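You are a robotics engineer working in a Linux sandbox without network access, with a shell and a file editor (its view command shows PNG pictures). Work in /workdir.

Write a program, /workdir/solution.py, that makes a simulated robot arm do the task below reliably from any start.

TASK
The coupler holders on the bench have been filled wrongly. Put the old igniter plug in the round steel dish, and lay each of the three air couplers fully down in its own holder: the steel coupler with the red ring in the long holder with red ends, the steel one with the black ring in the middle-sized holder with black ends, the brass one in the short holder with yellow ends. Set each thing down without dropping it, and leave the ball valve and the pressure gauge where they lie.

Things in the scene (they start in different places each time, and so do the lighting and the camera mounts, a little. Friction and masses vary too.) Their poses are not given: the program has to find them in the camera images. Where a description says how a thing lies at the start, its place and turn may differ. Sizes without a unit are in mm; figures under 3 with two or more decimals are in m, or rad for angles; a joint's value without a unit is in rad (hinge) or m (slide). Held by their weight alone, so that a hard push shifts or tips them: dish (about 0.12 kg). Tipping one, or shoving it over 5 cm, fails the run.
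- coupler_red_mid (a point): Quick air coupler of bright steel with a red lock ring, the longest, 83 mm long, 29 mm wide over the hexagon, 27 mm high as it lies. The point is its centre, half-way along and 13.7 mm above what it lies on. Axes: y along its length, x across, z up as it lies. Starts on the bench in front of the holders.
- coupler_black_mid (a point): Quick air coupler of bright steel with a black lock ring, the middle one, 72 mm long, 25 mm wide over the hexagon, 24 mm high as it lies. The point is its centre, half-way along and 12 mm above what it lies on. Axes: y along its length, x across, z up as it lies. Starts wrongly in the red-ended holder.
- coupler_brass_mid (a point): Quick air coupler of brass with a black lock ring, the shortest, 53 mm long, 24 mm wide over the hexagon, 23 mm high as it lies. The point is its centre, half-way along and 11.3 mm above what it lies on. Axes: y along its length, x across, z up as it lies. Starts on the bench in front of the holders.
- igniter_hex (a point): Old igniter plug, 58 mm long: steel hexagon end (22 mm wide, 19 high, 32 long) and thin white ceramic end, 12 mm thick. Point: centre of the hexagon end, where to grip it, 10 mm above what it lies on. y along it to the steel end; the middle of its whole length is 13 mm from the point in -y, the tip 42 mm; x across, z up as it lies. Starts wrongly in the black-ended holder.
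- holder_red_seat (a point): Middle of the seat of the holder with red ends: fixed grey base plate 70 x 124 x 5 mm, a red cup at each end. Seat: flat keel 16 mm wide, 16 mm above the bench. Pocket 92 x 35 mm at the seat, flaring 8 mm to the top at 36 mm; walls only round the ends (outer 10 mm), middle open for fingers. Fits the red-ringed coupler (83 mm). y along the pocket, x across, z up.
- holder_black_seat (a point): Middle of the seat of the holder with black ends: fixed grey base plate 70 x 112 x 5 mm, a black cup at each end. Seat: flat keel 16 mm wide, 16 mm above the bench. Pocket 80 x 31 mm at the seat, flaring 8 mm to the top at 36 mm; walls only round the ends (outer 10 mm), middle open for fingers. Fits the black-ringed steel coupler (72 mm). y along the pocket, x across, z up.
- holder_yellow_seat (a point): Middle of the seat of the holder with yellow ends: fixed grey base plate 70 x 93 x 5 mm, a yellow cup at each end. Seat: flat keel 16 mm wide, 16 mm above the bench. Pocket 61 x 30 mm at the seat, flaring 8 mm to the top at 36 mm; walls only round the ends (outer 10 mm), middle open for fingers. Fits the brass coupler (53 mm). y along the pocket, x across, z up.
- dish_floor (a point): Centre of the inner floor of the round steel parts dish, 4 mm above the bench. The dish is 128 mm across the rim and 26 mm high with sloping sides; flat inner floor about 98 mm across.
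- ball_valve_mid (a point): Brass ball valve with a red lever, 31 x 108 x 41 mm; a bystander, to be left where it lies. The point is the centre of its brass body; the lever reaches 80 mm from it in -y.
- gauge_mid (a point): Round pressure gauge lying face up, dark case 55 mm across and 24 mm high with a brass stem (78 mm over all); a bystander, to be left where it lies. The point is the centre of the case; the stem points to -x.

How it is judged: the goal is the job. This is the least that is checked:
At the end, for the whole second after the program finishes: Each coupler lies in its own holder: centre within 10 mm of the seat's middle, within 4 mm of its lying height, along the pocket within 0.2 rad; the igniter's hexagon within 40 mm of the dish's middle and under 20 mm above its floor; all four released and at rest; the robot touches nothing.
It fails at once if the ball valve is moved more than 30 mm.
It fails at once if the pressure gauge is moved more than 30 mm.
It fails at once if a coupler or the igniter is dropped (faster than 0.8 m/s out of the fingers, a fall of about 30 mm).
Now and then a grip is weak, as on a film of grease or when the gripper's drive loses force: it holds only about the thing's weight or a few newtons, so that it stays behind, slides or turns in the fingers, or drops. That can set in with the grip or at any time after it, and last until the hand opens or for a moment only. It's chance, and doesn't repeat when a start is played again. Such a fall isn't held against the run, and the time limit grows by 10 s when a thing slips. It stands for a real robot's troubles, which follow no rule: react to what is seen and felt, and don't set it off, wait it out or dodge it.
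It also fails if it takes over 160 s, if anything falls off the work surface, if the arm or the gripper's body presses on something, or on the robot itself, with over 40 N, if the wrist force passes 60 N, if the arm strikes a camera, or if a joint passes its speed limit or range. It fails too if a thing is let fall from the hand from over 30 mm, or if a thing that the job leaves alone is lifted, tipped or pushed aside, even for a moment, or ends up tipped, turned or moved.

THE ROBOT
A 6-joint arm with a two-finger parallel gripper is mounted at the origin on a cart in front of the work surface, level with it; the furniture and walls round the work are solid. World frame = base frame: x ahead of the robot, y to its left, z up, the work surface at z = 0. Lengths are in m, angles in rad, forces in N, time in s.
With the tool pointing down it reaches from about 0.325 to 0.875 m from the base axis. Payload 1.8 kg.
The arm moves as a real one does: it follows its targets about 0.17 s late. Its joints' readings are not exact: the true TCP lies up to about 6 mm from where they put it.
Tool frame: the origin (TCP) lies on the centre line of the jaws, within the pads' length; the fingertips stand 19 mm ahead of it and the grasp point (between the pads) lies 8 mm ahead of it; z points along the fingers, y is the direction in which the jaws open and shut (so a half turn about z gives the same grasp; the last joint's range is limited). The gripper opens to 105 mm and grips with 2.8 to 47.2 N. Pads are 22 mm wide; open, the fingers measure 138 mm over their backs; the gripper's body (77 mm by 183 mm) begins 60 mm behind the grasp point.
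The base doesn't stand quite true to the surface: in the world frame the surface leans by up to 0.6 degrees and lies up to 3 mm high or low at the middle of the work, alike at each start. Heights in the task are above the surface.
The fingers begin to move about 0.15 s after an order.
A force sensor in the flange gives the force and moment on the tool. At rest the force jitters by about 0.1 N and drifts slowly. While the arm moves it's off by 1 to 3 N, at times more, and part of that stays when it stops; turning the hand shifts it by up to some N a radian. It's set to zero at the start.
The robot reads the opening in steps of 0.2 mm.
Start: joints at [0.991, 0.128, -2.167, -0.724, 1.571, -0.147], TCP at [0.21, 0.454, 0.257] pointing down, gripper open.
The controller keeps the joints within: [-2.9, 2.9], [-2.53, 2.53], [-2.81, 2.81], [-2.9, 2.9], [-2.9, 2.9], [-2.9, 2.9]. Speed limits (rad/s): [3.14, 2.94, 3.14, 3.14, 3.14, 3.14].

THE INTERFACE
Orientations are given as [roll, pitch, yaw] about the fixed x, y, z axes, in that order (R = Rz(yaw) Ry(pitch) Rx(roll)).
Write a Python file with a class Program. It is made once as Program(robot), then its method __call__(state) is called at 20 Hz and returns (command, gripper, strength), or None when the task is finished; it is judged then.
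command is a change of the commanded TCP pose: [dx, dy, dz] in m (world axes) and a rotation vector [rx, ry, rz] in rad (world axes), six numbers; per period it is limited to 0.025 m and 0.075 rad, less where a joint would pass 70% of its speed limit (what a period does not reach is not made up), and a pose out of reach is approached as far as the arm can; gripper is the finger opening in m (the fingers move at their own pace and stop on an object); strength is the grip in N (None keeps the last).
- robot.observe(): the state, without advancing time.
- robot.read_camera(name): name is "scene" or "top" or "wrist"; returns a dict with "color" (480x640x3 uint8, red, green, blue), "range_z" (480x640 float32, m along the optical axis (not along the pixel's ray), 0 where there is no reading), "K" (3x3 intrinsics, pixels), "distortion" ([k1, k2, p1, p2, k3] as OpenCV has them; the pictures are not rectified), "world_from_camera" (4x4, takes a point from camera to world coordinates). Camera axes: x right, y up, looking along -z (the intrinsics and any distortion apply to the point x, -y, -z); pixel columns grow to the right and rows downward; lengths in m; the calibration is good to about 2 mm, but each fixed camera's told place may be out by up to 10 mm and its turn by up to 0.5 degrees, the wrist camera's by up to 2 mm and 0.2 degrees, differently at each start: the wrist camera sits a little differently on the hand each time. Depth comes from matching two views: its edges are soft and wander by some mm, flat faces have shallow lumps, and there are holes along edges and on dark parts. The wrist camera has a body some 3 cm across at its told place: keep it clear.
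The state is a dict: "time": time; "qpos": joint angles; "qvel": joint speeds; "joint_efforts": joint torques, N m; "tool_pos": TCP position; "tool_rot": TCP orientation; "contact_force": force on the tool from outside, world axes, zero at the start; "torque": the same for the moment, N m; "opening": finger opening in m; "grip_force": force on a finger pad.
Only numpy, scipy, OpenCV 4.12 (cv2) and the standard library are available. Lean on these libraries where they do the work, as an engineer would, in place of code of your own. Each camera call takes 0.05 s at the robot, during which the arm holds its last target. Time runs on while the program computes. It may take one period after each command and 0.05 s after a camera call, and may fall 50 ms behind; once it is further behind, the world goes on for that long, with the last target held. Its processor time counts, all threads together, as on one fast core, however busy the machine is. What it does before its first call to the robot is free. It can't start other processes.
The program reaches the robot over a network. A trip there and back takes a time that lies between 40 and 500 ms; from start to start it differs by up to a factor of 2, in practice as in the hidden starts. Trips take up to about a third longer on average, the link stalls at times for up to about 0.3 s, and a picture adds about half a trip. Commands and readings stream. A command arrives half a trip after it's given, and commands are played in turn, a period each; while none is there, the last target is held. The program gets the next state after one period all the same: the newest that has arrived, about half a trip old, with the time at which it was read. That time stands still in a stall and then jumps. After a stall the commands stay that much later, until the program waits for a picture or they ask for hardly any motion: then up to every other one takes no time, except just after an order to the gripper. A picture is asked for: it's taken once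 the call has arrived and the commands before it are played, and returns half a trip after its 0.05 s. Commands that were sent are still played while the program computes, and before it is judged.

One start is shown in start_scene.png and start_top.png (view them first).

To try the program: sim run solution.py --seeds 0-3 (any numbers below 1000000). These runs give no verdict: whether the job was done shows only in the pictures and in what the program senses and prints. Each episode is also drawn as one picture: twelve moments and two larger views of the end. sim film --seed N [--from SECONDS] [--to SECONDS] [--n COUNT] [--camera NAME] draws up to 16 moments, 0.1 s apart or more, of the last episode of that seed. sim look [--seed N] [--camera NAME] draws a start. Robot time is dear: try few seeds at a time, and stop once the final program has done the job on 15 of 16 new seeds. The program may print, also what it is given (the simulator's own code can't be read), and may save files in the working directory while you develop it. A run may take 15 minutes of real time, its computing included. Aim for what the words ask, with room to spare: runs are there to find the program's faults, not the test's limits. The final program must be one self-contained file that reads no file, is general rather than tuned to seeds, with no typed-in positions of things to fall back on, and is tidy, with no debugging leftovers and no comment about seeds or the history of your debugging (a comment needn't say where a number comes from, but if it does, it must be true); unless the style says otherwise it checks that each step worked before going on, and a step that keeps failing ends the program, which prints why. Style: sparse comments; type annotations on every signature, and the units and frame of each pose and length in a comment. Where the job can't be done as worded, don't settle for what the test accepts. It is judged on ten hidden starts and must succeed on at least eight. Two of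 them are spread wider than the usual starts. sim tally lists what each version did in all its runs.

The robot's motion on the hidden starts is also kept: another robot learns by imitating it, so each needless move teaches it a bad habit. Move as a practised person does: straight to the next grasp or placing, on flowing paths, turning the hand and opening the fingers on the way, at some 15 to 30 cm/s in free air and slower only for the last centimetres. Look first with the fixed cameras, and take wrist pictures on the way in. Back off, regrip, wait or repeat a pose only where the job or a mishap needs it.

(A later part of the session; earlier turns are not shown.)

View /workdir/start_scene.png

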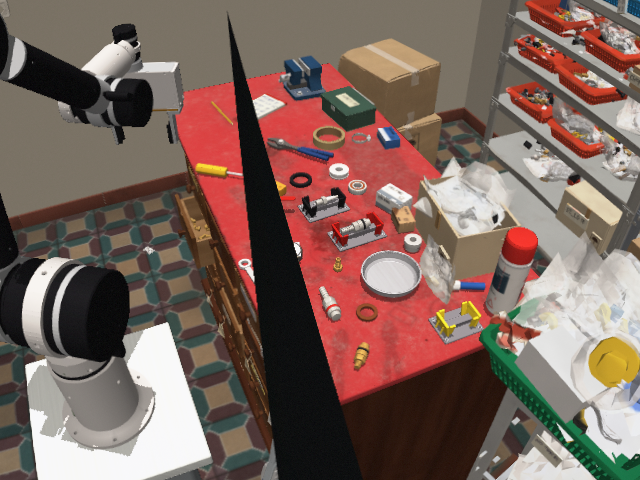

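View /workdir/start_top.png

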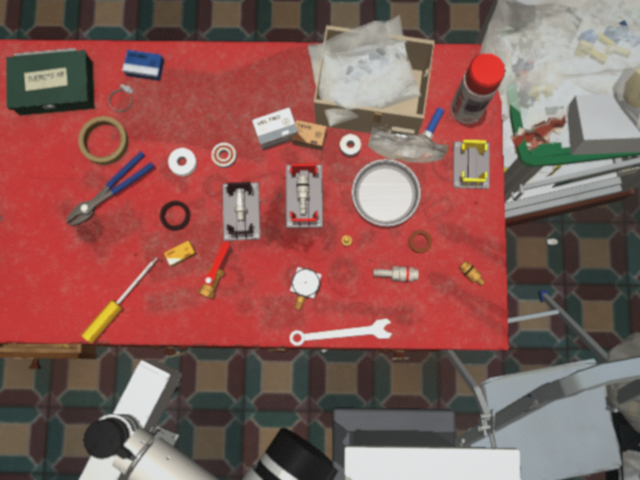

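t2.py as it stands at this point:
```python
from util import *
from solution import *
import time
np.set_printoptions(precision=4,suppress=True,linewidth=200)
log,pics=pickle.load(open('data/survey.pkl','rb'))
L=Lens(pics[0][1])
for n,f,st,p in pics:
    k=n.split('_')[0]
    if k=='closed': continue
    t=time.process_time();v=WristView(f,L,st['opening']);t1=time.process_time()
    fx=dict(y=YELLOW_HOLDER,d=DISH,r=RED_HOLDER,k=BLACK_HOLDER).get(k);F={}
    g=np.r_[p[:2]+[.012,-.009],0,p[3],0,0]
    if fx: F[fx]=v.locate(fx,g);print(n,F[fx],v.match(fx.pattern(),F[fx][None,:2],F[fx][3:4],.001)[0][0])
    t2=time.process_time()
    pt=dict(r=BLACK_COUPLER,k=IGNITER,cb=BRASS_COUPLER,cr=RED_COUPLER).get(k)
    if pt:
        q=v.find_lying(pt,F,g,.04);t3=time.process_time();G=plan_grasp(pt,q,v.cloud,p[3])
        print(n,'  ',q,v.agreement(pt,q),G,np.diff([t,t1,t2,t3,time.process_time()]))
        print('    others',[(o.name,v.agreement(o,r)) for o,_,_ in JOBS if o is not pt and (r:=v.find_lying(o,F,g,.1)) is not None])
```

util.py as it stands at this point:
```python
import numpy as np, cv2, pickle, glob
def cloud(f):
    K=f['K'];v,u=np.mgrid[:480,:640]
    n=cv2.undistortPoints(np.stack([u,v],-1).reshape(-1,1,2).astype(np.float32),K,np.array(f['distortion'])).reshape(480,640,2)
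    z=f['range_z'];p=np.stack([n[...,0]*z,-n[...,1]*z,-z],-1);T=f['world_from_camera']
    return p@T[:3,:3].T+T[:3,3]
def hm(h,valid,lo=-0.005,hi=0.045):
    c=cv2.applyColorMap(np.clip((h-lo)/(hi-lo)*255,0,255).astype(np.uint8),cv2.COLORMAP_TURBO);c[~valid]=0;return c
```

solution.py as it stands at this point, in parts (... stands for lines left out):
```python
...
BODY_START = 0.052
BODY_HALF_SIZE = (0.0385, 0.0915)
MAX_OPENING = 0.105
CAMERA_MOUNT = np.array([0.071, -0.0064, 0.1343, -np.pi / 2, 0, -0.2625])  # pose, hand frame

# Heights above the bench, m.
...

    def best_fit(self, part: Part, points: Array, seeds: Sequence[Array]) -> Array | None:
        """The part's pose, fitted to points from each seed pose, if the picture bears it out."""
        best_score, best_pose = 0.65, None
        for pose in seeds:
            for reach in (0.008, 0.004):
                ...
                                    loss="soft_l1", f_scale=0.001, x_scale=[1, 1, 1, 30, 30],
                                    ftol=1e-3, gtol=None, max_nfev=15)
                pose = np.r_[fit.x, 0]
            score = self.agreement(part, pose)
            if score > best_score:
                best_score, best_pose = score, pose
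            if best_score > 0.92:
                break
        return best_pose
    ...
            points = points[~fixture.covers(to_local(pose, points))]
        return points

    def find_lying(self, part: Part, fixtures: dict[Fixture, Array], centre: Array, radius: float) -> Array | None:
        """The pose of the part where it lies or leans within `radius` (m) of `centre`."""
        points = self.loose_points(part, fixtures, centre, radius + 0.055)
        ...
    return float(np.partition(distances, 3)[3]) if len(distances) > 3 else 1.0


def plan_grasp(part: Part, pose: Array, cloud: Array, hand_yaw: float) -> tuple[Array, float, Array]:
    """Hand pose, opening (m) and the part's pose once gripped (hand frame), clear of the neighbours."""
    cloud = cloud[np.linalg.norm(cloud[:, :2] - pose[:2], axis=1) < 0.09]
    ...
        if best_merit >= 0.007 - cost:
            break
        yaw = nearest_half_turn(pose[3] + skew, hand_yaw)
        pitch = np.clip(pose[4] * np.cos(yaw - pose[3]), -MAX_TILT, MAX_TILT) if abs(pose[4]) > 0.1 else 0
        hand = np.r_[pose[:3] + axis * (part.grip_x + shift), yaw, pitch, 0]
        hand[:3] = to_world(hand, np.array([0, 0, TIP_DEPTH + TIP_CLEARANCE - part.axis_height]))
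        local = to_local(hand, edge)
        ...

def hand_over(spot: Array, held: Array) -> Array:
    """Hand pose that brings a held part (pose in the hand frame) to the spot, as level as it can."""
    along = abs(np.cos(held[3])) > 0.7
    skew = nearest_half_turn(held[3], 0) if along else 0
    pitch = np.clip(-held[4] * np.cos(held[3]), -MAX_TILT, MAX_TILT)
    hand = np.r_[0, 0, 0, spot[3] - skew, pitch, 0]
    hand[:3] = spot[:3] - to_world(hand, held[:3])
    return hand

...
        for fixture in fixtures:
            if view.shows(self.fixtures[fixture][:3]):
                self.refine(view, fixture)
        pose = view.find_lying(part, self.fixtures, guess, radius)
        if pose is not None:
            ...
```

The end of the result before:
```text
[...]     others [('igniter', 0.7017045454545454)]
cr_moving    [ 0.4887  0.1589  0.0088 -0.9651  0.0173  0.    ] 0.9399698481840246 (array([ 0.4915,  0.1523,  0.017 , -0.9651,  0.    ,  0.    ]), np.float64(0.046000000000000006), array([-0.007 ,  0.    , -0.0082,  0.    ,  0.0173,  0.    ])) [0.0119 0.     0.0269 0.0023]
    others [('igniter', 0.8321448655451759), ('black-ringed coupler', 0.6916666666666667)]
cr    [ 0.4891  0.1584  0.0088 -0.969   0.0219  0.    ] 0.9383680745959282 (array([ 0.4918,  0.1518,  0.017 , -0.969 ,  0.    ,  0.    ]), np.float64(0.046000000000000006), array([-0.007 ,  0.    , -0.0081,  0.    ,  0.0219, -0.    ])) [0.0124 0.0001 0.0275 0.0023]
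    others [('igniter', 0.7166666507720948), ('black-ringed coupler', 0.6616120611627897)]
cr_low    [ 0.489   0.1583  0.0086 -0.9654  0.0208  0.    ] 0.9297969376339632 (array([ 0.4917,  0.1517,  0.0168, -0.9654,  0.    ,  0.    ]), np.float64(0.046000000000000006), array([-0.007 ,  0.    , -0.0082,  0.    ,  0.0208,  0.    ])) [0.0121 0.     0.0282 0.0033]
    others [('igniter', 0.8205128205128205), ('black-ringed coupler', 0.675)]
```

```bash
cd /workdir; python3 - <<'E'
s=open('solution.py').read()
s=s.replace("[0.071, -0.0064, 0.1343, -np.pi / 2, 0, -0.2625]","[0.0709, -0.0063, 0.1343, -np.pi / 2, 0, -0.2623]")
s=s.replace("""            score = self.agreement(part, pose)
""","""            distances = part.distance(to_local(pose, points))
            explained = np.sum(abs(distances) < 0.0025) / max(np.sum(distances < 0.01), 1)
            score = self.agreement(part, pose) * explained
""").replace("best_score, best_pose = 0.65, None","best_score, best_pose = 0.6, None").replace("best_score > 0.92","best_score > 0.87")
s=s.replace("""    along = abs(np.cos(held[3])) > 0.7
    skew = nearest_half_turn(held[3], 0) if along else 0
    pitch = np.clip(-held[4] * np.cos(held[3]), -MAX_TILT, MAX_TILT)
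    hand = np.r_[0, 0, 0, spot[3] - skew, pitch, 0]
""","""    skew = nearest_half_turn(held[3], 0)
    yaw = spot[3] - skew if 0.05 < abs(skew) < 0.8 else spot[3]
    hand = np.r_[0, 0, 0, yaw, hand_tilt(-held[4] * np.cos(held[3])), 0]
""")
s=s.replace("""        pitch = np.clip(pose[4] * np.cos(yaw - pose[3]), -MAX_TILT, MAX_TILT) if abs(pose[4]) > 0.1 else 0
        hand = np.r_[pose[:3] + axis * (part.grip_x + shift), yaw, pitch, 0]""","""        hand = np.r_[pose[:3] + axis * (part.grip_x + shift), yaw, hand_tilt(pose[4] * np.cos(yaw - pose[3])), 0]""")
s=s.replace('''def plan_grasp(''','''def hand_tilt(wanted: float) -> float:
    """The hand's pitch: upright unless the wanted one is marked, and never steep."""
    return float(np.clip(wanted, -MAX_TILT, MAX_TILT)) if abs(wanted) > 0.1 else 0.0


def plan_grasp(''')
open('solution.py','w').write(s)
E
OMP_NUM_THREADS=1 python3 t2.py | grep others
cat > tail.py <<'E'

import pickle, time as _t
np.set_printoptions(precision=4,suppress=True,linewidth=200)
_P=Program; _cur=[None]
def _T(): return '%.2f'%_cur[0].arm.state['time']
def _wrap(cls,name):
    f=getattr(cls,name)
    def g(self,*a):
        r=f(self,*a)
        ex=''
        if name=='find_lying' and r is not None: ex='%.2f'%self.agreement(a[0],r)
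        if name=='find_held' and r is not None: ex='%.2f exp %s'%(self.agreement(a[0],compose(self.hand,r)),a[2][[0,2]])
        print(_T(),name,a[0].name,r,ex);return r
    setattr(cls,name,g)
for n in('locate','find_lying','find_held'): _wrap(WristView,n)
class Program(_P):
    def __init__(s,r):
        _cur[0]=s;s.log=[];s.pics=[];s.marks=[];super().__init__(r)
    def __call__(s,st):
        c=super().__call__(st);s.log.append((st,s.arm.target.copy(),s.arm.opening))
        if c is None:
            n='data/run_%d.pkl'%(_t.time()*1000%1e8);print(n);pickle.dump((s.log,s.pics,s.marks),open(n,'wb'))
        return c
    def picture(s,c):
        r=super().picture(c);s.pics.append((c,r[0],s.arm.state,{k.name:v.copy() for k,v in {**s.fixtures,**s.parts}.items()}));return r
    def grasp(s,p,v):
        i=len(s.log);r=yield from super().grasp(p,v);s.marks.append(('grasp',i,len(s.log),s.arm.target))
        print(_T(),' grasped open %.4f (from %.3f) F %.1f err'%(s.arm.state['opening'],s.log[i+1][2],s.arm.state['grip_force']),(s.arm.pose()-s.arm.target)[:3],'dfz %.1f'%(s.arm.upward_force()-s.log[i+1][0]['contact_force'][2]));return r
    def lower(s,h,*a):
        i=len(s.log);r=yield from super().lower(h,*a);s.marks.append(('lower',i,len(s.log),h))
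        print(_T(),' lowered',r,(s.arm.pose()-h)[:3],'dfz %.1f'%(s.arm.upward_force()-s.log[min(i+1,len(s.log)-1)][0]['contact_force'][2]));return r
    def is_home(s,p,g):
        r=super().is_home(p,g);print(_T(),' HOME',p.name,r,compose(inverse(lifted(s.fixtures[g],g.floor+p.axis_height)),s.parts[p]));return r
E
cat solution.py tail.py > dev.py; sim run dev.py --seeds 0-1
```

```text
    others []
    others []
    others []
    others []
    others []
    others []
    others []
    others []
    others []
    others [('black-ringed coupler', 0.6916666666666667)]
    others [('black-ringed coupler', 0.6616120611627897)]
    others [('black-ringed coupler', 0.675)]
seed 0: ran (42.59 s, 0.97 s of it while the program computed)
  peaks (forces smoothed over 0.04 s; joint_speed as a share of its limit): {'wrist_N': 15.19, 'joint_speed': 0.45}
  printed:
    4.25 locate black holder [ 0.6401 -0.0737 -0.0065  0.127   0.      0.    ] 
    4.25 find_lying igniter [ 0.6338 -0.074   0.0192 -3.0365 -0.0404  0.    ] 0.93
    6.00  grasped open 0.0205 (from 0.042) F 25.1 err [0.0006 0.0002 0.0017] dfz 1.2
    8.71 locate dish [ 0.5088  0.2918 -0.0048 -0.0425  0.      0.    ] 
    8.71 find_held igniter [-0.0023 -0.0008 -0.0138 -3.1221 -0.0447  0.0017] 0.93 exp [-0.002  -0.0119]
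    11.05  lowered True [ 0.001   0.0007 -0.0006] dfz 7.7
    11.79 find_lying igniter [ 0.5039  0.2925  0.0087 -3.0269 -0.0358  0.    ] 0.93
    11.79  HOME igniter True [-0.005   0.0005 -0.0006 -2.9844 -0.0358  0.    ]
    13.88 locate red holder [ 0.6446  0.1345 -0.0062 -0.2345  0.      0.    ] 
    13.88 find_lying black-ringed coupler [ 0.6471  0.135   0.0209 -0.2432 -0.0063  0.    ] 0.91
    15.53  grasped open 0.0233 (from 0.045) F 25.8 err [0.0005 0.0004 0.0015] dfz -0.2
    17.52 find_held black-ringed coupler [-0.0079 -0.0006 -0.0118 -0.0069 -0.0111  0.0003] 0.92 exp [-0.006 -0.01 ]
    19.64  lowered True [ 0.0006 -0.0003 -0.0013] dfz 4.8
    20.47 find_lying black-ringed coupler [ 0.6423 -0.0746  0.0203  0.1162 -0.0189  0.    ] 0.90
    20.47  HOME black-ringed coupler True [ 0.0021 -0.0012 -0.0013 -0.0108 -0.0189  0.    ]
    22.86 find_lying red-ringed coupler [ 0.4887  0.1586  0.0087 -0.9631  0.0167  0.    ] 0.94
    24.75  grasped open 0.0269 (from 0.046) F 19.2 err [0.0003 0.0005 0.0012] dfz 1.3
    26.84 find_held red-ringed coupler [-0.0066 -0.0007 -0.0097 -0.014   0.0183 -0.0016] 0.91 exp [-0.007  -0.0082]
    29.09  lowered True [ 0.0011 -0.0001 -0.0008] dfz 5.0
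    30.00 find_lying red-ringed coupler [ 0.6481  0.1346  0.0228 -0.2533  0.019   0.    ] 0.90
    30.00  HOME red-ringed coupler True [ 0.0034  0.0009 -0.0007 -0.0187  0.019  -0.    ]
    32.41 find_lying brass coupler [ 0.4984 -0.0807  0.0053  0.3534 -0.0363  0.    ] 0.92
    34.11  grasped open 0.0223 (from 0.044) F 25.0 err [0.0004 0.0003 0.0015] dfz 2.2
    37.35 locate yellow holder [ 0.4957  0.4118 -0.0048 -0.237   0.      0.    ] 
    37.35 find_held brass coupler [-0.0015 -0.0009 -0.0117  0.0013 -0.0052 -0.007 ] 0.88 exp [-0.001  -0.0107]
    39.37  lowered True [-0.0005 -0.0001 -0.0005] dfz 3.0
    40.19 find_lying brass coupler [ 0.4955  0.4072  0.0217 -0.2514  0.0147  0.    ] 0.85
    40.19  HOME brass coupler True [ 0.0008 -0.0045 -0.0008 -0.0144  0.0147  0.    ]
    Done: all four parts were seen in their places.
    data/run_17183752.pkl
seed 1: ran (51.63 s, 0.98 s of it while the program computed)
  peaks (forces smoothed over 0.04 s; joint_speed as a share of its limit): {'wrist_N': 16.74, 'joint_speed': 0.35}
  printed:
    3.47 locate black holder [ 0.5447  0.1612 -0.0064 -0.045   0.      0.    ] 
    3.47 find_lying igniter [ 0.5378  0.1612  0.0195 -3.1736 -0.0429  0.    ] 0.97
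    5.31  grasped open 0.0203 (from 0.042) F 25.0 err [0.0007 0.0003 0.0016] dfz 1.8
    7.14 locate dish [ 0.5847  0.2956 -0.0067  0.0575  0.      0.    ] 
    7.14 find_held igniter [-0.0017  0.0013 -0.0135 -3.1289 -0.0465  0.0029] 0.88 exp [-0.002  -0.0119]
    9.44  lowered True [ 0.0006  0.0005 -0.0003] dfz 2.8
    10.35 find_lying igniter [ 0.579   0.297   0.0071 -3.1633 -0.0462  0.    ] 0.92
    10.35  HOME igniter True [-0.0056  0.0018 -0.0002  3.0624 -0.0462  0.    ]
    13.26 locate red holder [ 0.5881 -0.0836 -0.0072  0.227   0.      0.    ] 
    13.26 find_lying black-ringed coupler [ 0.5901 -0.0823  0.0199  0.2097 -0.0188  0.    ] 0.97
    15.03  grasped open 0.0231 (from 0.045) F 25.0 err [0.0006 0.0004 0.0016] dfz 1.1
    black-ringed coupler: it slipped out of the fingers.
    17.73 locate red holder [ 0.5883 -0.0836 -0.0072  0.227   0.      0.    ] 
    17.73 locate yellow holder [ 0.6286  0.0335 -0.007   0.0175  0.      0.    ] 
    17.73 find_lying black-ringed coupler [ 0.5908 -0.0808  0.02    0.108  -0.0065  0.    ] 0.93
    19.38  grasped open 0.0233 (from 0.045) F 25.6 err [0.0006 0.0003 0.0017] dfz 0.6
    21.77 find_held black-ringed coupler [-0.0066  0.0012 -0.0118  0.0141 -0.0102  0.0005] 0.94 exp [-0.006 -0.01 ]
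    23.85  lowered True [ 0.0007  0.0006 -0.0007] dfz 3.8
    24.74 find_lying black-ringed coupler [ 0.5471  0.1621  0.021  -0.0345 -0.0082  0.    ] 0.92
    24.74  HOME black-ringed coupler True [ 0.0024  0.001  -0.0006  0.0105 -0.0082  0.    ]
    26.80 find_lying red-ringed coupler [ 0.4348 -0.0262  0.0078  2.6158 -0.0069  0.    ] 0.96
    28.66  grasped open 0.0267 (from 0.049) F 25.0 err [0.0004 0.0004 0.0017] dfz 0.6
    30.72 find_held red-ringed coupler [ 0.0077  0.0013 -0.01    3.1276 -0.0068 -0.0049] 0.91 exp [ 0.007  -0.0083]
    32.84  lowered True [ 0.001   0.0002 -0.0004] dfz 5.9
    33.73 find_lying red-ringed coupler [ 0.5911 -0.0842  0.0221 -2.9214  0.0007  0.    ] 0.92
    33.73  HOME red-ringed coupler True [ 0.0026 -0.0012 -0.0003  3.1347  0.0007  0.    ]
    36.98 find_lying brass coupler [ 0.5544  0.3921  0.0037 -2.6956 -0.0649  0.    ] 0.97
    38.72  grasped open 0.0225 (from 0.037) F 15.5 err [0.0006 0.0006 0.0017] dfz 0.3
    brass coupler: it slipped out of the fingers.
    41.46 locate dish [ 0.5843  0.296  -0.007   0.15    0.      0.    ] 
    41.46 find_lying brass coupler [ 0.5501  0.3995  0.0038 -2.6723 -0.0724  0.    ] 0.96
    43.27  grasped open 0.0223 (from 0.038) F 25.0 err [0.0005 0.0007 0.0017] dfz -0.4
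    46.18 find_held brass coupler [-0.0002  0.0015 -0.0123 -3.1346 -0.0704 -0.0006] 0.94 exp [ 0.001  -0.0108]
    48.35  lowered True [ 0.0008  0.0004 -0.0011] dfz 4.7
    49.23 find_lying brass coupler [ 0.6311  0.0336  0.0191 -3.1255 -0.0693  0.    ] 0.95
    49.23  HOME brass coupler True [ 0.0025  0.0001 -0.0011  3.1402 -0.0693  0.    ]
    Done: all four parts were seen in their places.
    data/run_17198376.pkl
seed 0 drawn, picture: /workdir/pics/film_21_0.png
seed 1 drawn, picture: /workdir/pics/film_21_1.png
2 run
```

View /workdir/pics/film_21_1.png

```bash
cd /workdir; cat > show.py <<'E'
from util import *
import sys
log,pics,marks=pickle.load(open(sys.argv[1],'rb'))
t=[]
for c,f,st,k in pics[1:]:
    if len(sys.argv)>2 and not float(sys.argv[2])<=st['time']<=float(sys.argv[3]): continue
    im=f['color'][60:440,110:510,::-1].copy();cv2.putText(im,'%.2f'%st['time'],(5,20),0,.7,(0,255,0),2);t.append(im)
while len(t)%4:t.append(t[0]*0)
cv2.imwrite('a.png',np.vstack([np.hstack(t[i:i+4]) for i in range(0,len(t),4)]))
E
cat > tr.py <<'E'
from util import *
import sys
np.set_printoptions(precision=1,suppress=True,linewidth=200)
log,pics,marks=pickle.load(open(sys.argv[1],'rb'))
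for st,p,o in log:
    if float(sys.argv[2])<=st['time']<=float(sys.argv[3]): print('%.2f'%st['time'],p[:3]*1000,st['tool_pos']*1000,st['contact_force'],'%.1f %.1f F%.1f'%(o*1000,st['opening']*1000,st['grip_force']))
E
python3 show.py data/run_17183752.pkl; python3 tr.py data/run_17183752.pkl 37.2 40.3; echo; python3 tr.py data/run_17183752.pkl 26.8 30.1; echo;python3 tr.py data/run_17198376.pkl 14.2 17.8
```

View /workdir/a.png

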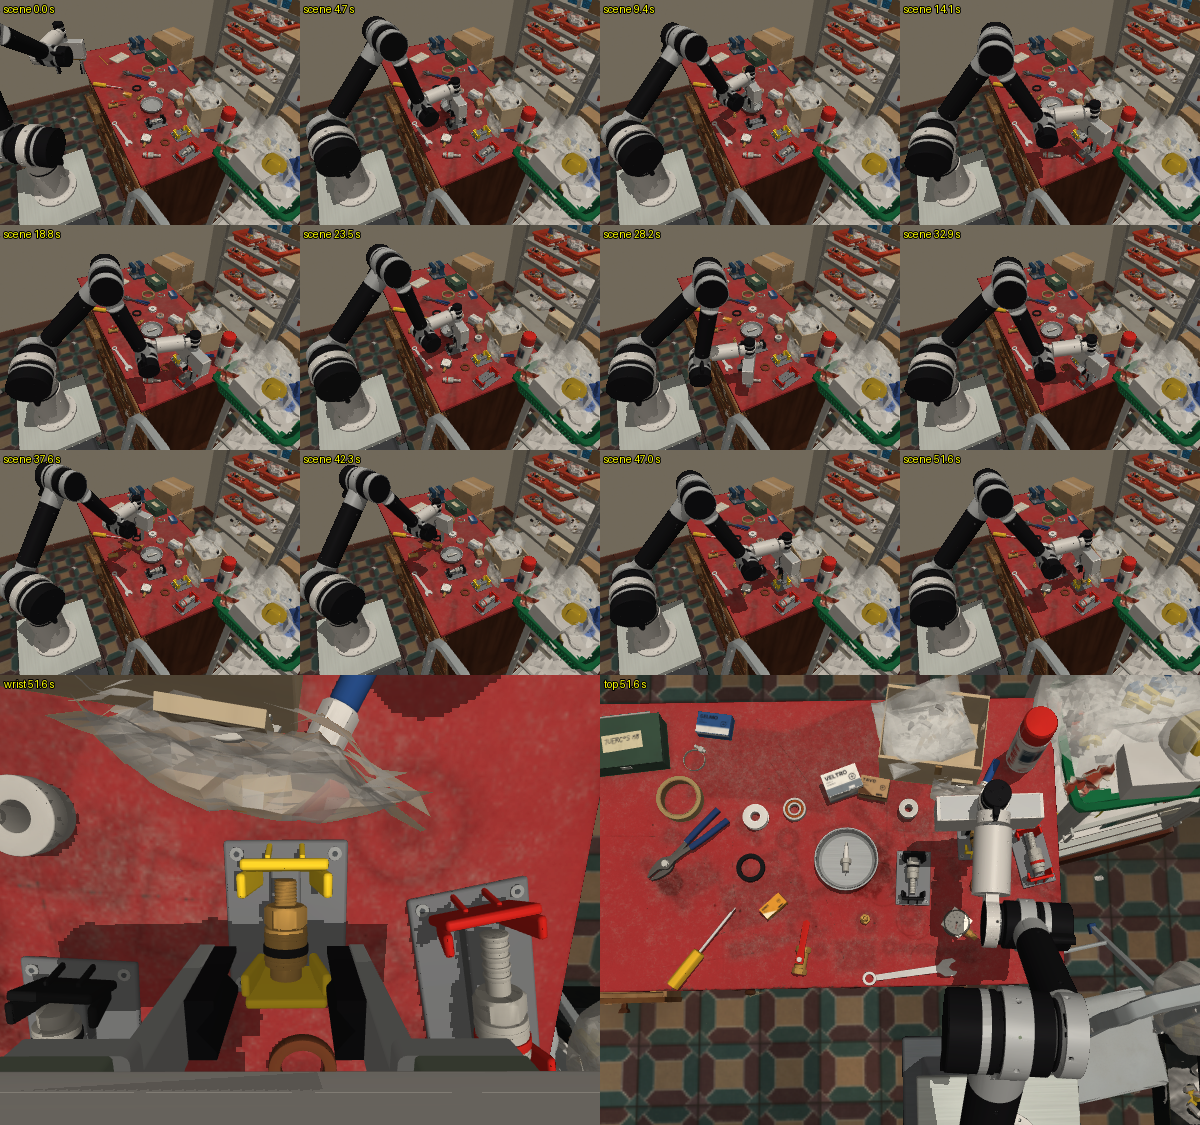

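```text
37.39 [502.3 413.4  88.2] [502.5 413.1  91.8] [ 6.2 -8.  -0.8] 0.0 21.9 F18.5
37.44 [502.1 413.4  87.4] [502.7 413.3  91.3] [ 6.3 -7.7 -0.6] 0.0 21.9 F18.5
37.52 [501.8 413.3  85.8] [502.8 413.4  90.7] [ 6.4 -7.8 -0.6] 0.0 21.9 F18.5
37.56 [501.4 413.2  83.5] [502.8 413.4  90.5] [ 6.4 -7.5 -0.5] 0.0 21.9 F18.5
37.58 [500.8 413.1  80.4] [502.8 413.4  90.4] [ 6.3 -7.7 -0.5] 0.0 21.9 F18.5
37.63 [500.1 413.   76.8] [502.8 413.5  90.2] [ 6.6 -8.  -0.5] 0.0 21.9 F18.5
37.73 [499.4 412.8  73. ] [502.8 413.7  89.9] [ 6.4 -7.9 -0.4] 0.0 21.9 F18.5
37.77 [498.8 412.7  69.3] [502.7 413.7  89.7] [ 6.2 -7.8 -0.3] 0.0 21.9 F18.5
37.83 [498.2 412.6  65.7] [502.6 413.7  89.3] [ 6.4 -7.5 -0.7] 0.0 21.9 F18.5
37.88 [497.8 412.5  62.4] [502.3 413.6  88.5] [ 6.3 -7.6 -0.1] 0.0 21.9 F18.5
37.92 [497.5 412.4  59.4] [501.9 413.5  87.1] [ 6.6 -7.9 -0.2] 0.0 21.9 F18.5
37.94 [497.4 412.4  56.7] [501.7 413.4  86.4] [ 6.2 -7.5  0.1] 0.0 21.9 F18.5
37.95 [497.3 412.4  54.1] [501.7 413.4  86.1] [ 6.5 -7.5 -0.2] 0.0 21.9 F18.5
38.00 [497.3 412.4  51.5] [501.8 413.8  84.6] [ 6.5 -7.2 -0.3] 0.0 21.9 F18.5
38.11 [497.3 412.4  49. ] [502.7 414.9  79.8] [ 6.1 -7.7  0.1] 0.0 21.9 F18.5
38.13 [497.3 412.4  46.5] [502.7 415.1  78.4] [ 6.2 -7.4  0.2] 0.0 21.9 F18.5
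38.17 [497.3 412.4  44.1] [502.2 414.9  75.2] [ 6.2 -7.7  0.3] 0.0 21.9 F18.5
38.23 [497.3 412.4  41.7] [500.9 414.4  70.9] [ 5.6 -7.6 -0.2] 0.0 21.9 F18.5
38.31 [497.3 412.4  39.7] [499.2 413.6  64.5] [ 6.4 -7.2 -0.9] 0.0 21.9 F18.5
38.37 [497.3 412.4  38. ] [498.6 413.3  60.8] [ 6.4 -7.9 -0.1] 0.0 21.9 F18.5
38.42 [497.3 412.4  36.7] [498.3 413.2  58. ] [ 6.1 -7.7 -0.2] 0.0 21.9 F18.5
38.44 [497.3 412.4  35.8] [498.2 413.1  56.7] [ 6.7 -7.6 -0.2] 0.0 21.9 F18.5
38.49 [497.3 412.4  35.3] [498.  413.1  54.1] [ 6.3 -7.1 -0.2] 0.0 21.9 F18.5
38.52 [497.3 412.4  34.8] [498.  413.1  52.5] [ 6.5 -7.3 -0.2] 0.0 21.9 F18.5
38.58 [497.3 412.4  34.5] [497.8 413.   50. ] [ 6.3 -7.3 -0.3] 0.0 21.9 F18.5
38.66 [497.3 412.4  34.1] [497.4 412.7  45.6] [ 6.  -7.  -0.4] 0.0 21.9 F18.5
38.71 [497.3 412.4  33.8] [497.2 412.5  43.1] [ 6.6 -7.2 -0.5] 0.0 21.9 F18.5
38.73 [497.3 412.4  33.4] [497.1 412.5  42.2] [ 6.6 -7.  -0.6] 0.0 21.9 F18.5
38.77 [497.3 412.4  33.1] [496.8 412.3  40. ] [ 6.6 -7.4 -0.5] 0.0 21.9 F18.5
38.81 [497.3 412.4  32.7] [496.6 412.1  38.7] [ 6.2 -7.3 -0.8] 0.0 21.9 F18.5
38.81 [497.3 412.4  32.4] [496.6 412.1  38.7] [ 6.2 -7.3 -0.8] 0.0 21.9 F18.5
38.97 [497.3 412.4  32. ] [496.2 411.9  35.1] [ 6.5 -6.9 -0.7] 0.0 21.9 F18.5
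39.01 [497.3 412.4  31.7] [496.2 411.9  34.8] [ 6.4 -7.3 -0.4] 0.0 21.9 F18.5
39.05 [497.3 412.4  31.3] [496.2 411.9  34.5] [ 6.5 -7.1 -0.1] 0.0 21.9 F18.5
39.10 [497.3 412.4  31. ] [496.2 411.9  34.3] [ 6.2 -6.8 -0.1] 0.0 21.9 F18.5
39.15 [497.3 412.4  30.6] [496.2 411.9  34.2] [ 6.1 -6.6 -0.6] 0.0 21.9 F18.5
39.22 [497.3 412.4  30.3] [496.2 411.9  33.9] [ 5.9 -6.8 -0.4] 0.0 21.9 F18.5
39.27 [497.3 412.4  29.9] [496.2 411.9  33.7] [ 6.  -6.9  0.8] 0.0 21.9 F18.5
39.32 [497.3 412.4  32.6] [496.4 412.   33.6] [ 5.1 -7.7  3. ] 0.0 21.9 F25.0
39.37 [497.3 412.4  32.6] [496.9 412.3  33.6] [ 5.6 -7.4  2.2] 38.0 21.9 F25.0
39.41 [497.3 412.4  32.6] [497.2 412.5  33.6] [ 5.6 -7.7  3.2] 38.0 21.9 F25.0
39.46 [497.3 412.4  32.6] [497.5 412.8  33.6] [ 5.2 -7.5  5.1] 38.0 21.9 F25.0
39.52 [497.3 412.4  32.6] [497.9 413.   33.5] [ 4.2 -7.9  6.7] 38.0 21.9 F25.0
39.57 [497.3 412.4  32.6] [498.2 413.2  33.5] [ 4.2 -8.   7.9] 38.0 21.9 F25.0
39.62 [497.3 412.4  32.6] [498.4 413.3  33.5] [ 4.6 -8.4 10. ] 38.0 21.9 F25.0
39.67 [497.3 412.4  32.6] [498.6 413.5  33.4] [ 3.7 -8.6 10.8] 38.0 21.9 F25.0
39.70 [497.3 412.4  32.8] [498.7 413.6  33.4] [ 3.7 -8.7 11.7] 38.0 21.9 F25.0
40.26 [497.3 412.4  33.5] [497.9 413.   32.2] [ 6.3 -7.4  0.3] 38.0 38.0 F0.0

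26.91 [651.4 132.9  83.5] [651.6 133.2  86.8] [ 6.  -7.2 -1.1] 0.0 26.7 F24.9
26.92 [651.4 132.9  82.6] [651.7 133.2  86.7] [ 6.1 -7.4 -1. ] 0.0 26.7 F24.9
26.92 [651.4 133.   81. ] [651.7 133.2  86.7] [ 6.1 -7.4 -1. ] 0.0 26.7 F24.9
26.92 [651.4 133.1  78.6] [651.7 133.2  86.7] [ 6.1 -7.4 -1. ] 0.0 26.7 F24.9
26.92 [651.3 133.2  75.5] [651.7 133.2  86.7] [ 6.1 -7.4 -1. ] 0.0 26.7 F24.9
27.16 [651.3 133.3  71.9] [651.7 133.2  85.4] [ 6.2 -7.5 -1.1] 0.0 26.7 F24.9
27.21 [651.3 133.4  68.2] [651.7 133.2  85.2] [ 5.8 -7.3 -1.1] 0.0 26.7 F24.9
27.26 [651.3 133.5  64.6] [651.7 133.2  85.1] [ 6.4 -7.1 -1.2] 0.0 26.7 F24.9
27.31 [651.2 133.6  61.3] [651.7 133.2  85.1] [ 6.2 -7.4 -1.1] 0.0 26.7 F24.9
27.35 [651.2 133.6  58.3] [651.7 133.2  84.9] [ 6.4 -7.5 -1.1] 0.0 26.7 F24.9
27.40 [651.2 133.7  55.6] [651.6 133.2  84.6] [ 6.5 -7.4 -0.7] 0.0 26.7 F24.9
27.45 [651.2 133.7  53. ] [651.4 133.2  83.8] [ 6.3 -7.4 -0.3] 0.0 26.7 F24.9
27.48 [651.2 133.7  50.4] [651.3 133.2  83.1] [ 5.8 -6.8 -0.3] 0.0 26.7 F24.9
27.52 [651.2 133.7  47.9] [650.7 133.1  81.1] [ 6.7 -7.  -0.3] 0.0 26.7 F24.9
27.61 [651.2 133.7  45.4] [650.6 133.1  77. ] [ 6.2 -7.2 -0.3] 0.0 26.7 F24.9
27.64 [651.2 133.7  43. ] [650.8 133.1  75.1] [ 5.9 -7.2 -0.4] 0.0 26.7 F24.9
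27.66 [651.2 133.7  40.6] [650.8 133.1  74. ] [ 6.4 -6.9 -0.4] 0.0 26.7 F24.9
27.71 [651.2 133.7  38.6] [650.8 133.1  70.4] [ 5.9 -7.2 -0.2] 0.0 26.7 F24.9
27.80 [651.2 133.7  36.9] [650.5 133.2  63.5] [ 6.4 -7.  -0.7] 0.0 26.7 F24.9
27.86 [651.2 133.7  35.7] [650.5 133.2  59.6] [ 6.1 -7.5 -1.1] 0.0 26.7 F24.9
27.91 [651.2 133.7  34.8] [650.9 133.3  57. ] [ 6.8 -7.9 -1. ] 0.0 26.7 F24.9
27.93 [651.2 133.7  34.3] [651.  133.3  56.2] [ 6.1 -7.8 -0.9] 0.0 26.7 F24.9
27.98 [651.2 133.7  33.9] [651.3 133.4  53.9] [ 5.8 -7.4 -1.1] 0.0 26.7 F24.9
28.06 [651.2 133.7  33.5] [651.5 133.4  50.1] [ 6.8 -7.5 -0.3] 0.0 26.7 F24.9
28.11 [651.2 133.7  33.2] [651.6 133.4  47.8] [ 6.2 -7.4 -0.9] 0.0 26.7 F24.9
28.15 [651.2 133.7  32.8] [651.6 133.4  45.9] [ 6.8 -7.3 -1.7] 0.0 26.7 F24.9
28.20 [651.2 133.7  32.5] [651.6 133.4  43.5] [ 5.9 -7.3 -1.3] 0.0 26.7 F24.9
28.24 [651.2 133.7  32.1] [651.6 133.4  41.6] [ 6.  -7.5 -1.3] 0.0 26.7 F24.9
28.29 [651.2 133.7  31.8] [651.5 133.4  39.5] [ 6.1 -7.  -0.6] 0.0 26.7 F24.9
28.36 [651.2 133.7  31.4] [651.4 133.4  37.3] [ 6.4 -7.1 -0.6] 0.0 26.7 F24.9
28.41 [651.2 133.7  31.1] [651.4 133.3  36.2] [ 6.3 -7.5 -0.6] 0.0 26.7 F24.9
28.42 [651.2 133.7  30.7] [651.4 133.3  36. ] [ 5.8 -7.1 -0.4] 0.0 26.7 F24.9
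28.42 [651.2 133.7  30.4] [651.4 133.3  36. ] [ 5.8 -7.1 -0.4] 0.0 26.7 F24.9
28.42 [651.2 133.7  30. ] [651.4 133.3  36. ] [ 5.8 -7.1 -0.4] 0.0 26.7 F24.9
28.42 [651.2 133.7  29.7] [651.4 133.3  36. ] [ 5.8 -7.1 -0.4] 0.0 26.7 F24.9
28.42 [651.2 133.7  29.3] [651.4 133.3  36. ] [ 5.8 -7.1 -0.4] 0.0 26.7 F24.9
28.70 [651.2 133.7  29. ] [651.8 133.4  34. ] [ 6.5 -7.4 -0.7] 0.0 26.7 F24.9
28.75 [651.2 133.7  28.6] [651.8 133.4  33.7] [ 6.  -7.3 -0.9] 0.0 26.7 F24.9
28.81 [651.2 133.7  28.3] [651.7 133.4  33.2] [ 6.4 -7.  -0.5] 0.0 26.7 F24.9
28.86 [651.2 133.7  27.9] [651.6 133.5  32.9] [ 6.4 -6.9 -0.7] 0.0 26.7 F24.9
28.89 [651.2 133.7  27.7] [651.6 133.5  32.7] [ 6.5 -7.3 -0.7] 0.0 26.7 F24.9
28.94 [651.2 133.7  27.5] [651.7 133.5  32.6] [ 6.5 -7.1 -0.5] 0.0 26.7 F24.9
29.01 [651.2 133.7  27.3] [651.9 133.5  32.5] [ 6.  -7.   1.4] 0.0 26.7 F24.9
29.06 [651.2 133.7  31.5] [652.1 133.6  32.5] [ 5.1 -7.   3.2] 0.0 26.7 F25.0
29.09 [651.2 133.7  31.5] [652.3 133.6  32.5] [ 5.  -7.4  3.9] 43.0 26.7 F25.0
29.14 [651.2 133.7  31.5] [652.5 133.6  32.4] [ 4.8 -7.6  6.1] 43.0 26.7 F25.0
29.20 [651.2 133.7  31.5] [652.9 133.6  32.4] [ 4.  -7.6  8.1] 43.0 26.7 F25.0
29.25 [651.2 133.7  31.5] [653.1 133.6  32.4] [ 3.2 -7.1  9. ] 43.0 26.7 F25.0
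29.27 [651.2 133.7  31.5] [653.2 133.7  32.3] [ 3.5 -7.5  9.6] 43.0 26.7 F25.0
29.32 [651.2 133.7  31.5] [653.5 133.7  32.4] [ 3.4 -7.6 11.2] 43.0 26.7 F25.0
29.38 [651.2 133.7  31.5] [653.7 133.7  32.3] [ 2.7 -7.3 12. ] 43.0 26.7 F25.0
29.42 [651.2 133.7  31.6] [653.9 133.8  32.3] [ 2.8 -7.3 13.2] 44.0 26.7 F25.0

14.21 [595.9 -81.1  30. ] [591.6 -85.4  66.7] [-4.5 -0.9  0.8] 45.0 45.0 F0.0
14.28 [595.9 -81.1  30. ] [593.4 -84.4  59.6] [-4.7 -0.6  0.8] 45.0 45.0 F0.0
14.32 [595.9 -81.1  30. ] [594.1 -84.   53.9] [-4.6 -0.4  0.7] 0.0 45.0 F0.0
14.39 [595.9 -81.1  30. ] [594.5 -83.5  46.5] [-4.4 -0.9  0.3] 0.0 45.0 F0.0
14.44 [595.9 -81.1  30. ] [594.6 -83.   41.6] [-4.9 -0.4 -1. ] 0.0 45.0 F0.0
14.49 [595.9 -81.1  30. ] [594.6 -82.5  37.8] [-4.5 -0.3 -0.1] 0.0 45.0 F0.0
14.54 [595.9 -81.1  30. ] [594.8 -82.   35.1] [-4.4 -0.3  0. ] 0.0 45.0 F0.0
14.59 [595.9 -81.1  30. ] [595.1 -81.6  33.3] [-4.3 -0.4 -0.2] 0.0 45.0 F0.0
14.63 [595.9 -81.1  30. ] [595.4 -81.4  32.4] [-4.2 -0.9 -0.1] 0.0 45.0 F0.0
14.68 [595.9 -81.1  30. ] [595.8 -81.1  31.9] [-4.5 -0.6  0.2] 0.0 45.0 F0.0
14.73 [595.9 -81.1  30. ] [596.  -81.   31.6] [-4.7 -0.4  0.2] 0.0 45.0 F0.0
14.73 [595.9 -81.1  30. ] [596.  -81.   31.6] [-4.7 -0.4  0.2] 0.0 45.0 F0.0
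14.75 [595.9 -81.1  30. ] [596.1 -81.   31.6] [-4.2 -1.   0.1] 0.0 45.0 F0.0
14.80 [595.9 -81.1  30. ] [596.3 -80.8  31.6] [-4.6 -0.6  0.1] 0.0 45.0 F0.0
14.85 [595.9 -81.1  30. ] [596.4 -80.8  31.6] [-4.7 -0.6  0.5] 0.0 44.8 F0.0
14.98 [595.9 -81.1  30. ] [596.5 -80.7  31.6] [-4.4 -3.1  0.4] 0.0 25.9 F0.8
15.03 [595.9 -81.1  30.1] [596.5 -80.7  31.6] [-4.6 -0.6  1.2] 0.0 23.1 F25.0
15.07 [595.9 -81.1  30.8] [596.5 -80.7  31.5] [-5.2 -0.3  2.3] 0.0 23.1 F25.0
15.14 [595.9 -81.1  32.6] [596.6 -80.7  31.5] [-5.6 -0.7  3.2] 0.0 23.1 F25.0
15.19 [595.9 -81.1  35.8] [596.6 -80.7  31.5] [-4.3 -1.4  1. ] 0.0 23.1 F18.7
15.24 [595.9 -81.1  40.6] [596.5 -80.7  31.3] [-4.2 -0.8  0.5] 0.0 23.5 F3.6
15.29 [595.9 -81.1  46.8] [596.5 -80.7  31.2] [-4.4 -1.1  0.4] 0.0 23.5 F2.4
15.34 [595.9 -81.   54.1] [596.4 -80.6  31.1] [-4.2 -1.  -0.1] 0.0 23.5 F2.3
15.38 [595.8 -80.4  61.5] [596.4 -80.6  31. ] [-4.4 -1.2  0.2] 0.0 23.5 F2.3
15.43 [595.5 -78.5  68.4] [596.3 -80.7  30.9] [-4.2 -1.1  0.3] 0.0 23.5 F2.3
15.47 [594.8 -74.8  74.1] [596.3 -80.6  31. ] [-4.5 -1.1  0.2] 0.0 23.5 F2.3
15.53 [593.6 -68.6  78.3] [596.4 -80.6  31. ] [-4.4 -0.9  0.1] 0.0 23.5 F2.3
15.53 [592. -60.  81.] [596.4 -80.6  31. ] [-4.4 -0.9  0.1] 0.0 23.5 F2.3
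15.62 [590.  -49.4  82.4] [596.4 -80.6  31. ] [-4.6 -0.9 -0.9] 0.0 23.5 F2.3
15.68 [587.8 -37.4  83. ] [596.2 -80.6  31.6] [-4.7 -0.8 -0.5] 0.0 23.5 F2.3
15.72 [585.4 -24.7  83.2] [596.  -80.6  33.2] [-4.6 -0.9 -1.4] 0.0 23.5 F2.3
15.76 [583.  -12.   83.3] [596.2 -80.6  35.6] [-4.6 -0.1 -1.9] 0.0 23.5 F2.3
15.81 [580.6   0.8  83.4] [597.  -80.8  41.1] [-4.2  0.2 -1. ] 0.0 22.1 F2.3
15.86 [578.2  13.6  83.5] [598.4 -81.1  48.9] [-5.1 -1.2 -0.5] 0.0 11.9 F0.0
15.87 [575.8  26.4  83.6] [598.6 -81.2  50.3] [-4.7 -1.7 -0.2] 0.0 10.1 F0.0
15.92 [573.9  36.6  83.6] [599.7 -80.8  58.7] [-3.7 -0.9 -0.1] 0.0 3.4 F0.0
15.97 [572.5  44.3  83.7] [600.  -79.4  66.6] [-4.6 -1.5  0.8] 0.0 1.2 F0.0
16.04 [571.5  49.4  83.7] [599.5 -74.3  76.4] [-4.4 -1.8 -0.3] 0.0 0.4 F0.0
16.09 [571.1  51.9  83.8] [598.  -68.2  80.8] [-5.3 -2.3 -0.2] 0.0 0.4 F0.0
16.17 [571.1  51.7  83.8] [595.5 -55.3  84.9] [-4.8 -0.3  1. ] 45.0 0.4 F0.0
16.22 [571.2  50.6  83.9] [593.2 -44.7  85.9] [-5.4 -1.6  0. ] 45.0 0.4 F0.0
16.25 [571.6  47.8  84.2] [591.3 -37.   85.9] [-4.9 -0.7 -0.5] 45.0 0.4 F0.0
16.27 [572.2  42.6  84.7] [589.7 -30.9  85.7] [-4.2 -0.2  0.1] 45.0 0.4 F0.0
16.32 [573.2  34.9  85.5] [586.5 -18.5  84.9] [-4.6 -0.3 -0.2] 45.0 0.4 F0.0
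16.38 [574.4  24.9  86.6] [584.   -5.8  84.7] [-4.9 -0.9  0.6] 45.0 0.4 F0.0
16.43 [575.9  13.2  87.8] [581.6   6.7  84.8] [-4.5 -0.9 -0. ] 45.0 0.4 F0.0
16.48 [577.5   0.6  89.1] [579.4  18.7  84.8] [-5.7 -0.2 -0.9] 45.0 0.4 F0.0
16.58 [579.1 -12.2  90.4] [575.4  39.3  85. ] [-5.4 -0.  -0.4] 45.0 0.4 F0.0
16.64 [580.7 -25.1  91.8] [574.1  46.1  85.1] [-4.6  0.   0.1] 45.0 0.4 F0.0
16.69 [582.3 -37.8  93.1] [573.4  49.3  85.3] [-4.8 -0.3  0.4] 45.0 0.4 F0.0
16.74 [583.8 -49.9  94.3] [572.9  50.3  85.2] [-5.   0.2  0.3] 45.0 4.6 F0.0
16.79 [585.1 -60.9  95.5] [572.6  50.3  85.1] [-5.3 -0.4  0. ] 45.0 12.3 F0.0
16.84 [586.3 -69.8  96.4] [572.5  49.6  85.3] [-4.9  0.3 -0.6] 45.0 21.1 F0.0
16.88 [587.1 -76.3  97.1] [572.9  46.8  85.7] [-4.9  0.4 -0.1] 45.0 28.9 F0.0
16.93 [587.6 -80.4  97.5] [573.6  40.5  86.5] [-4.6  0.6  0.5] 45.0 38.2 F0.0
16.98 [587.8 -82.4  97.7] [574.5  31.9  87.6] [-5.5  0.   1. ] 45.0 42.6 F0.0
17.01 [587.9 -83.1  97.8] [574.9  26.9  88.1] [-4.4 -0.1  0.8] 45.0 43.6 F0.0
17.06 [587.9 -83.3  97.8] [574.8  16.1  88.2] [-5.9 -0.3 -0.6] 45.0 44.4 F0.0
17.11 [588.  -83.2  97.6] [575.4   4.3  88.7] [-5.2 -0.1 -0.2] 45.0 44.8 F0.0
17.78 [588.2 -83.2  97. ] [587.8 -81.   98.6] [-4.3 -0.  -0.1] 45.0 45.0 F0.0
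```

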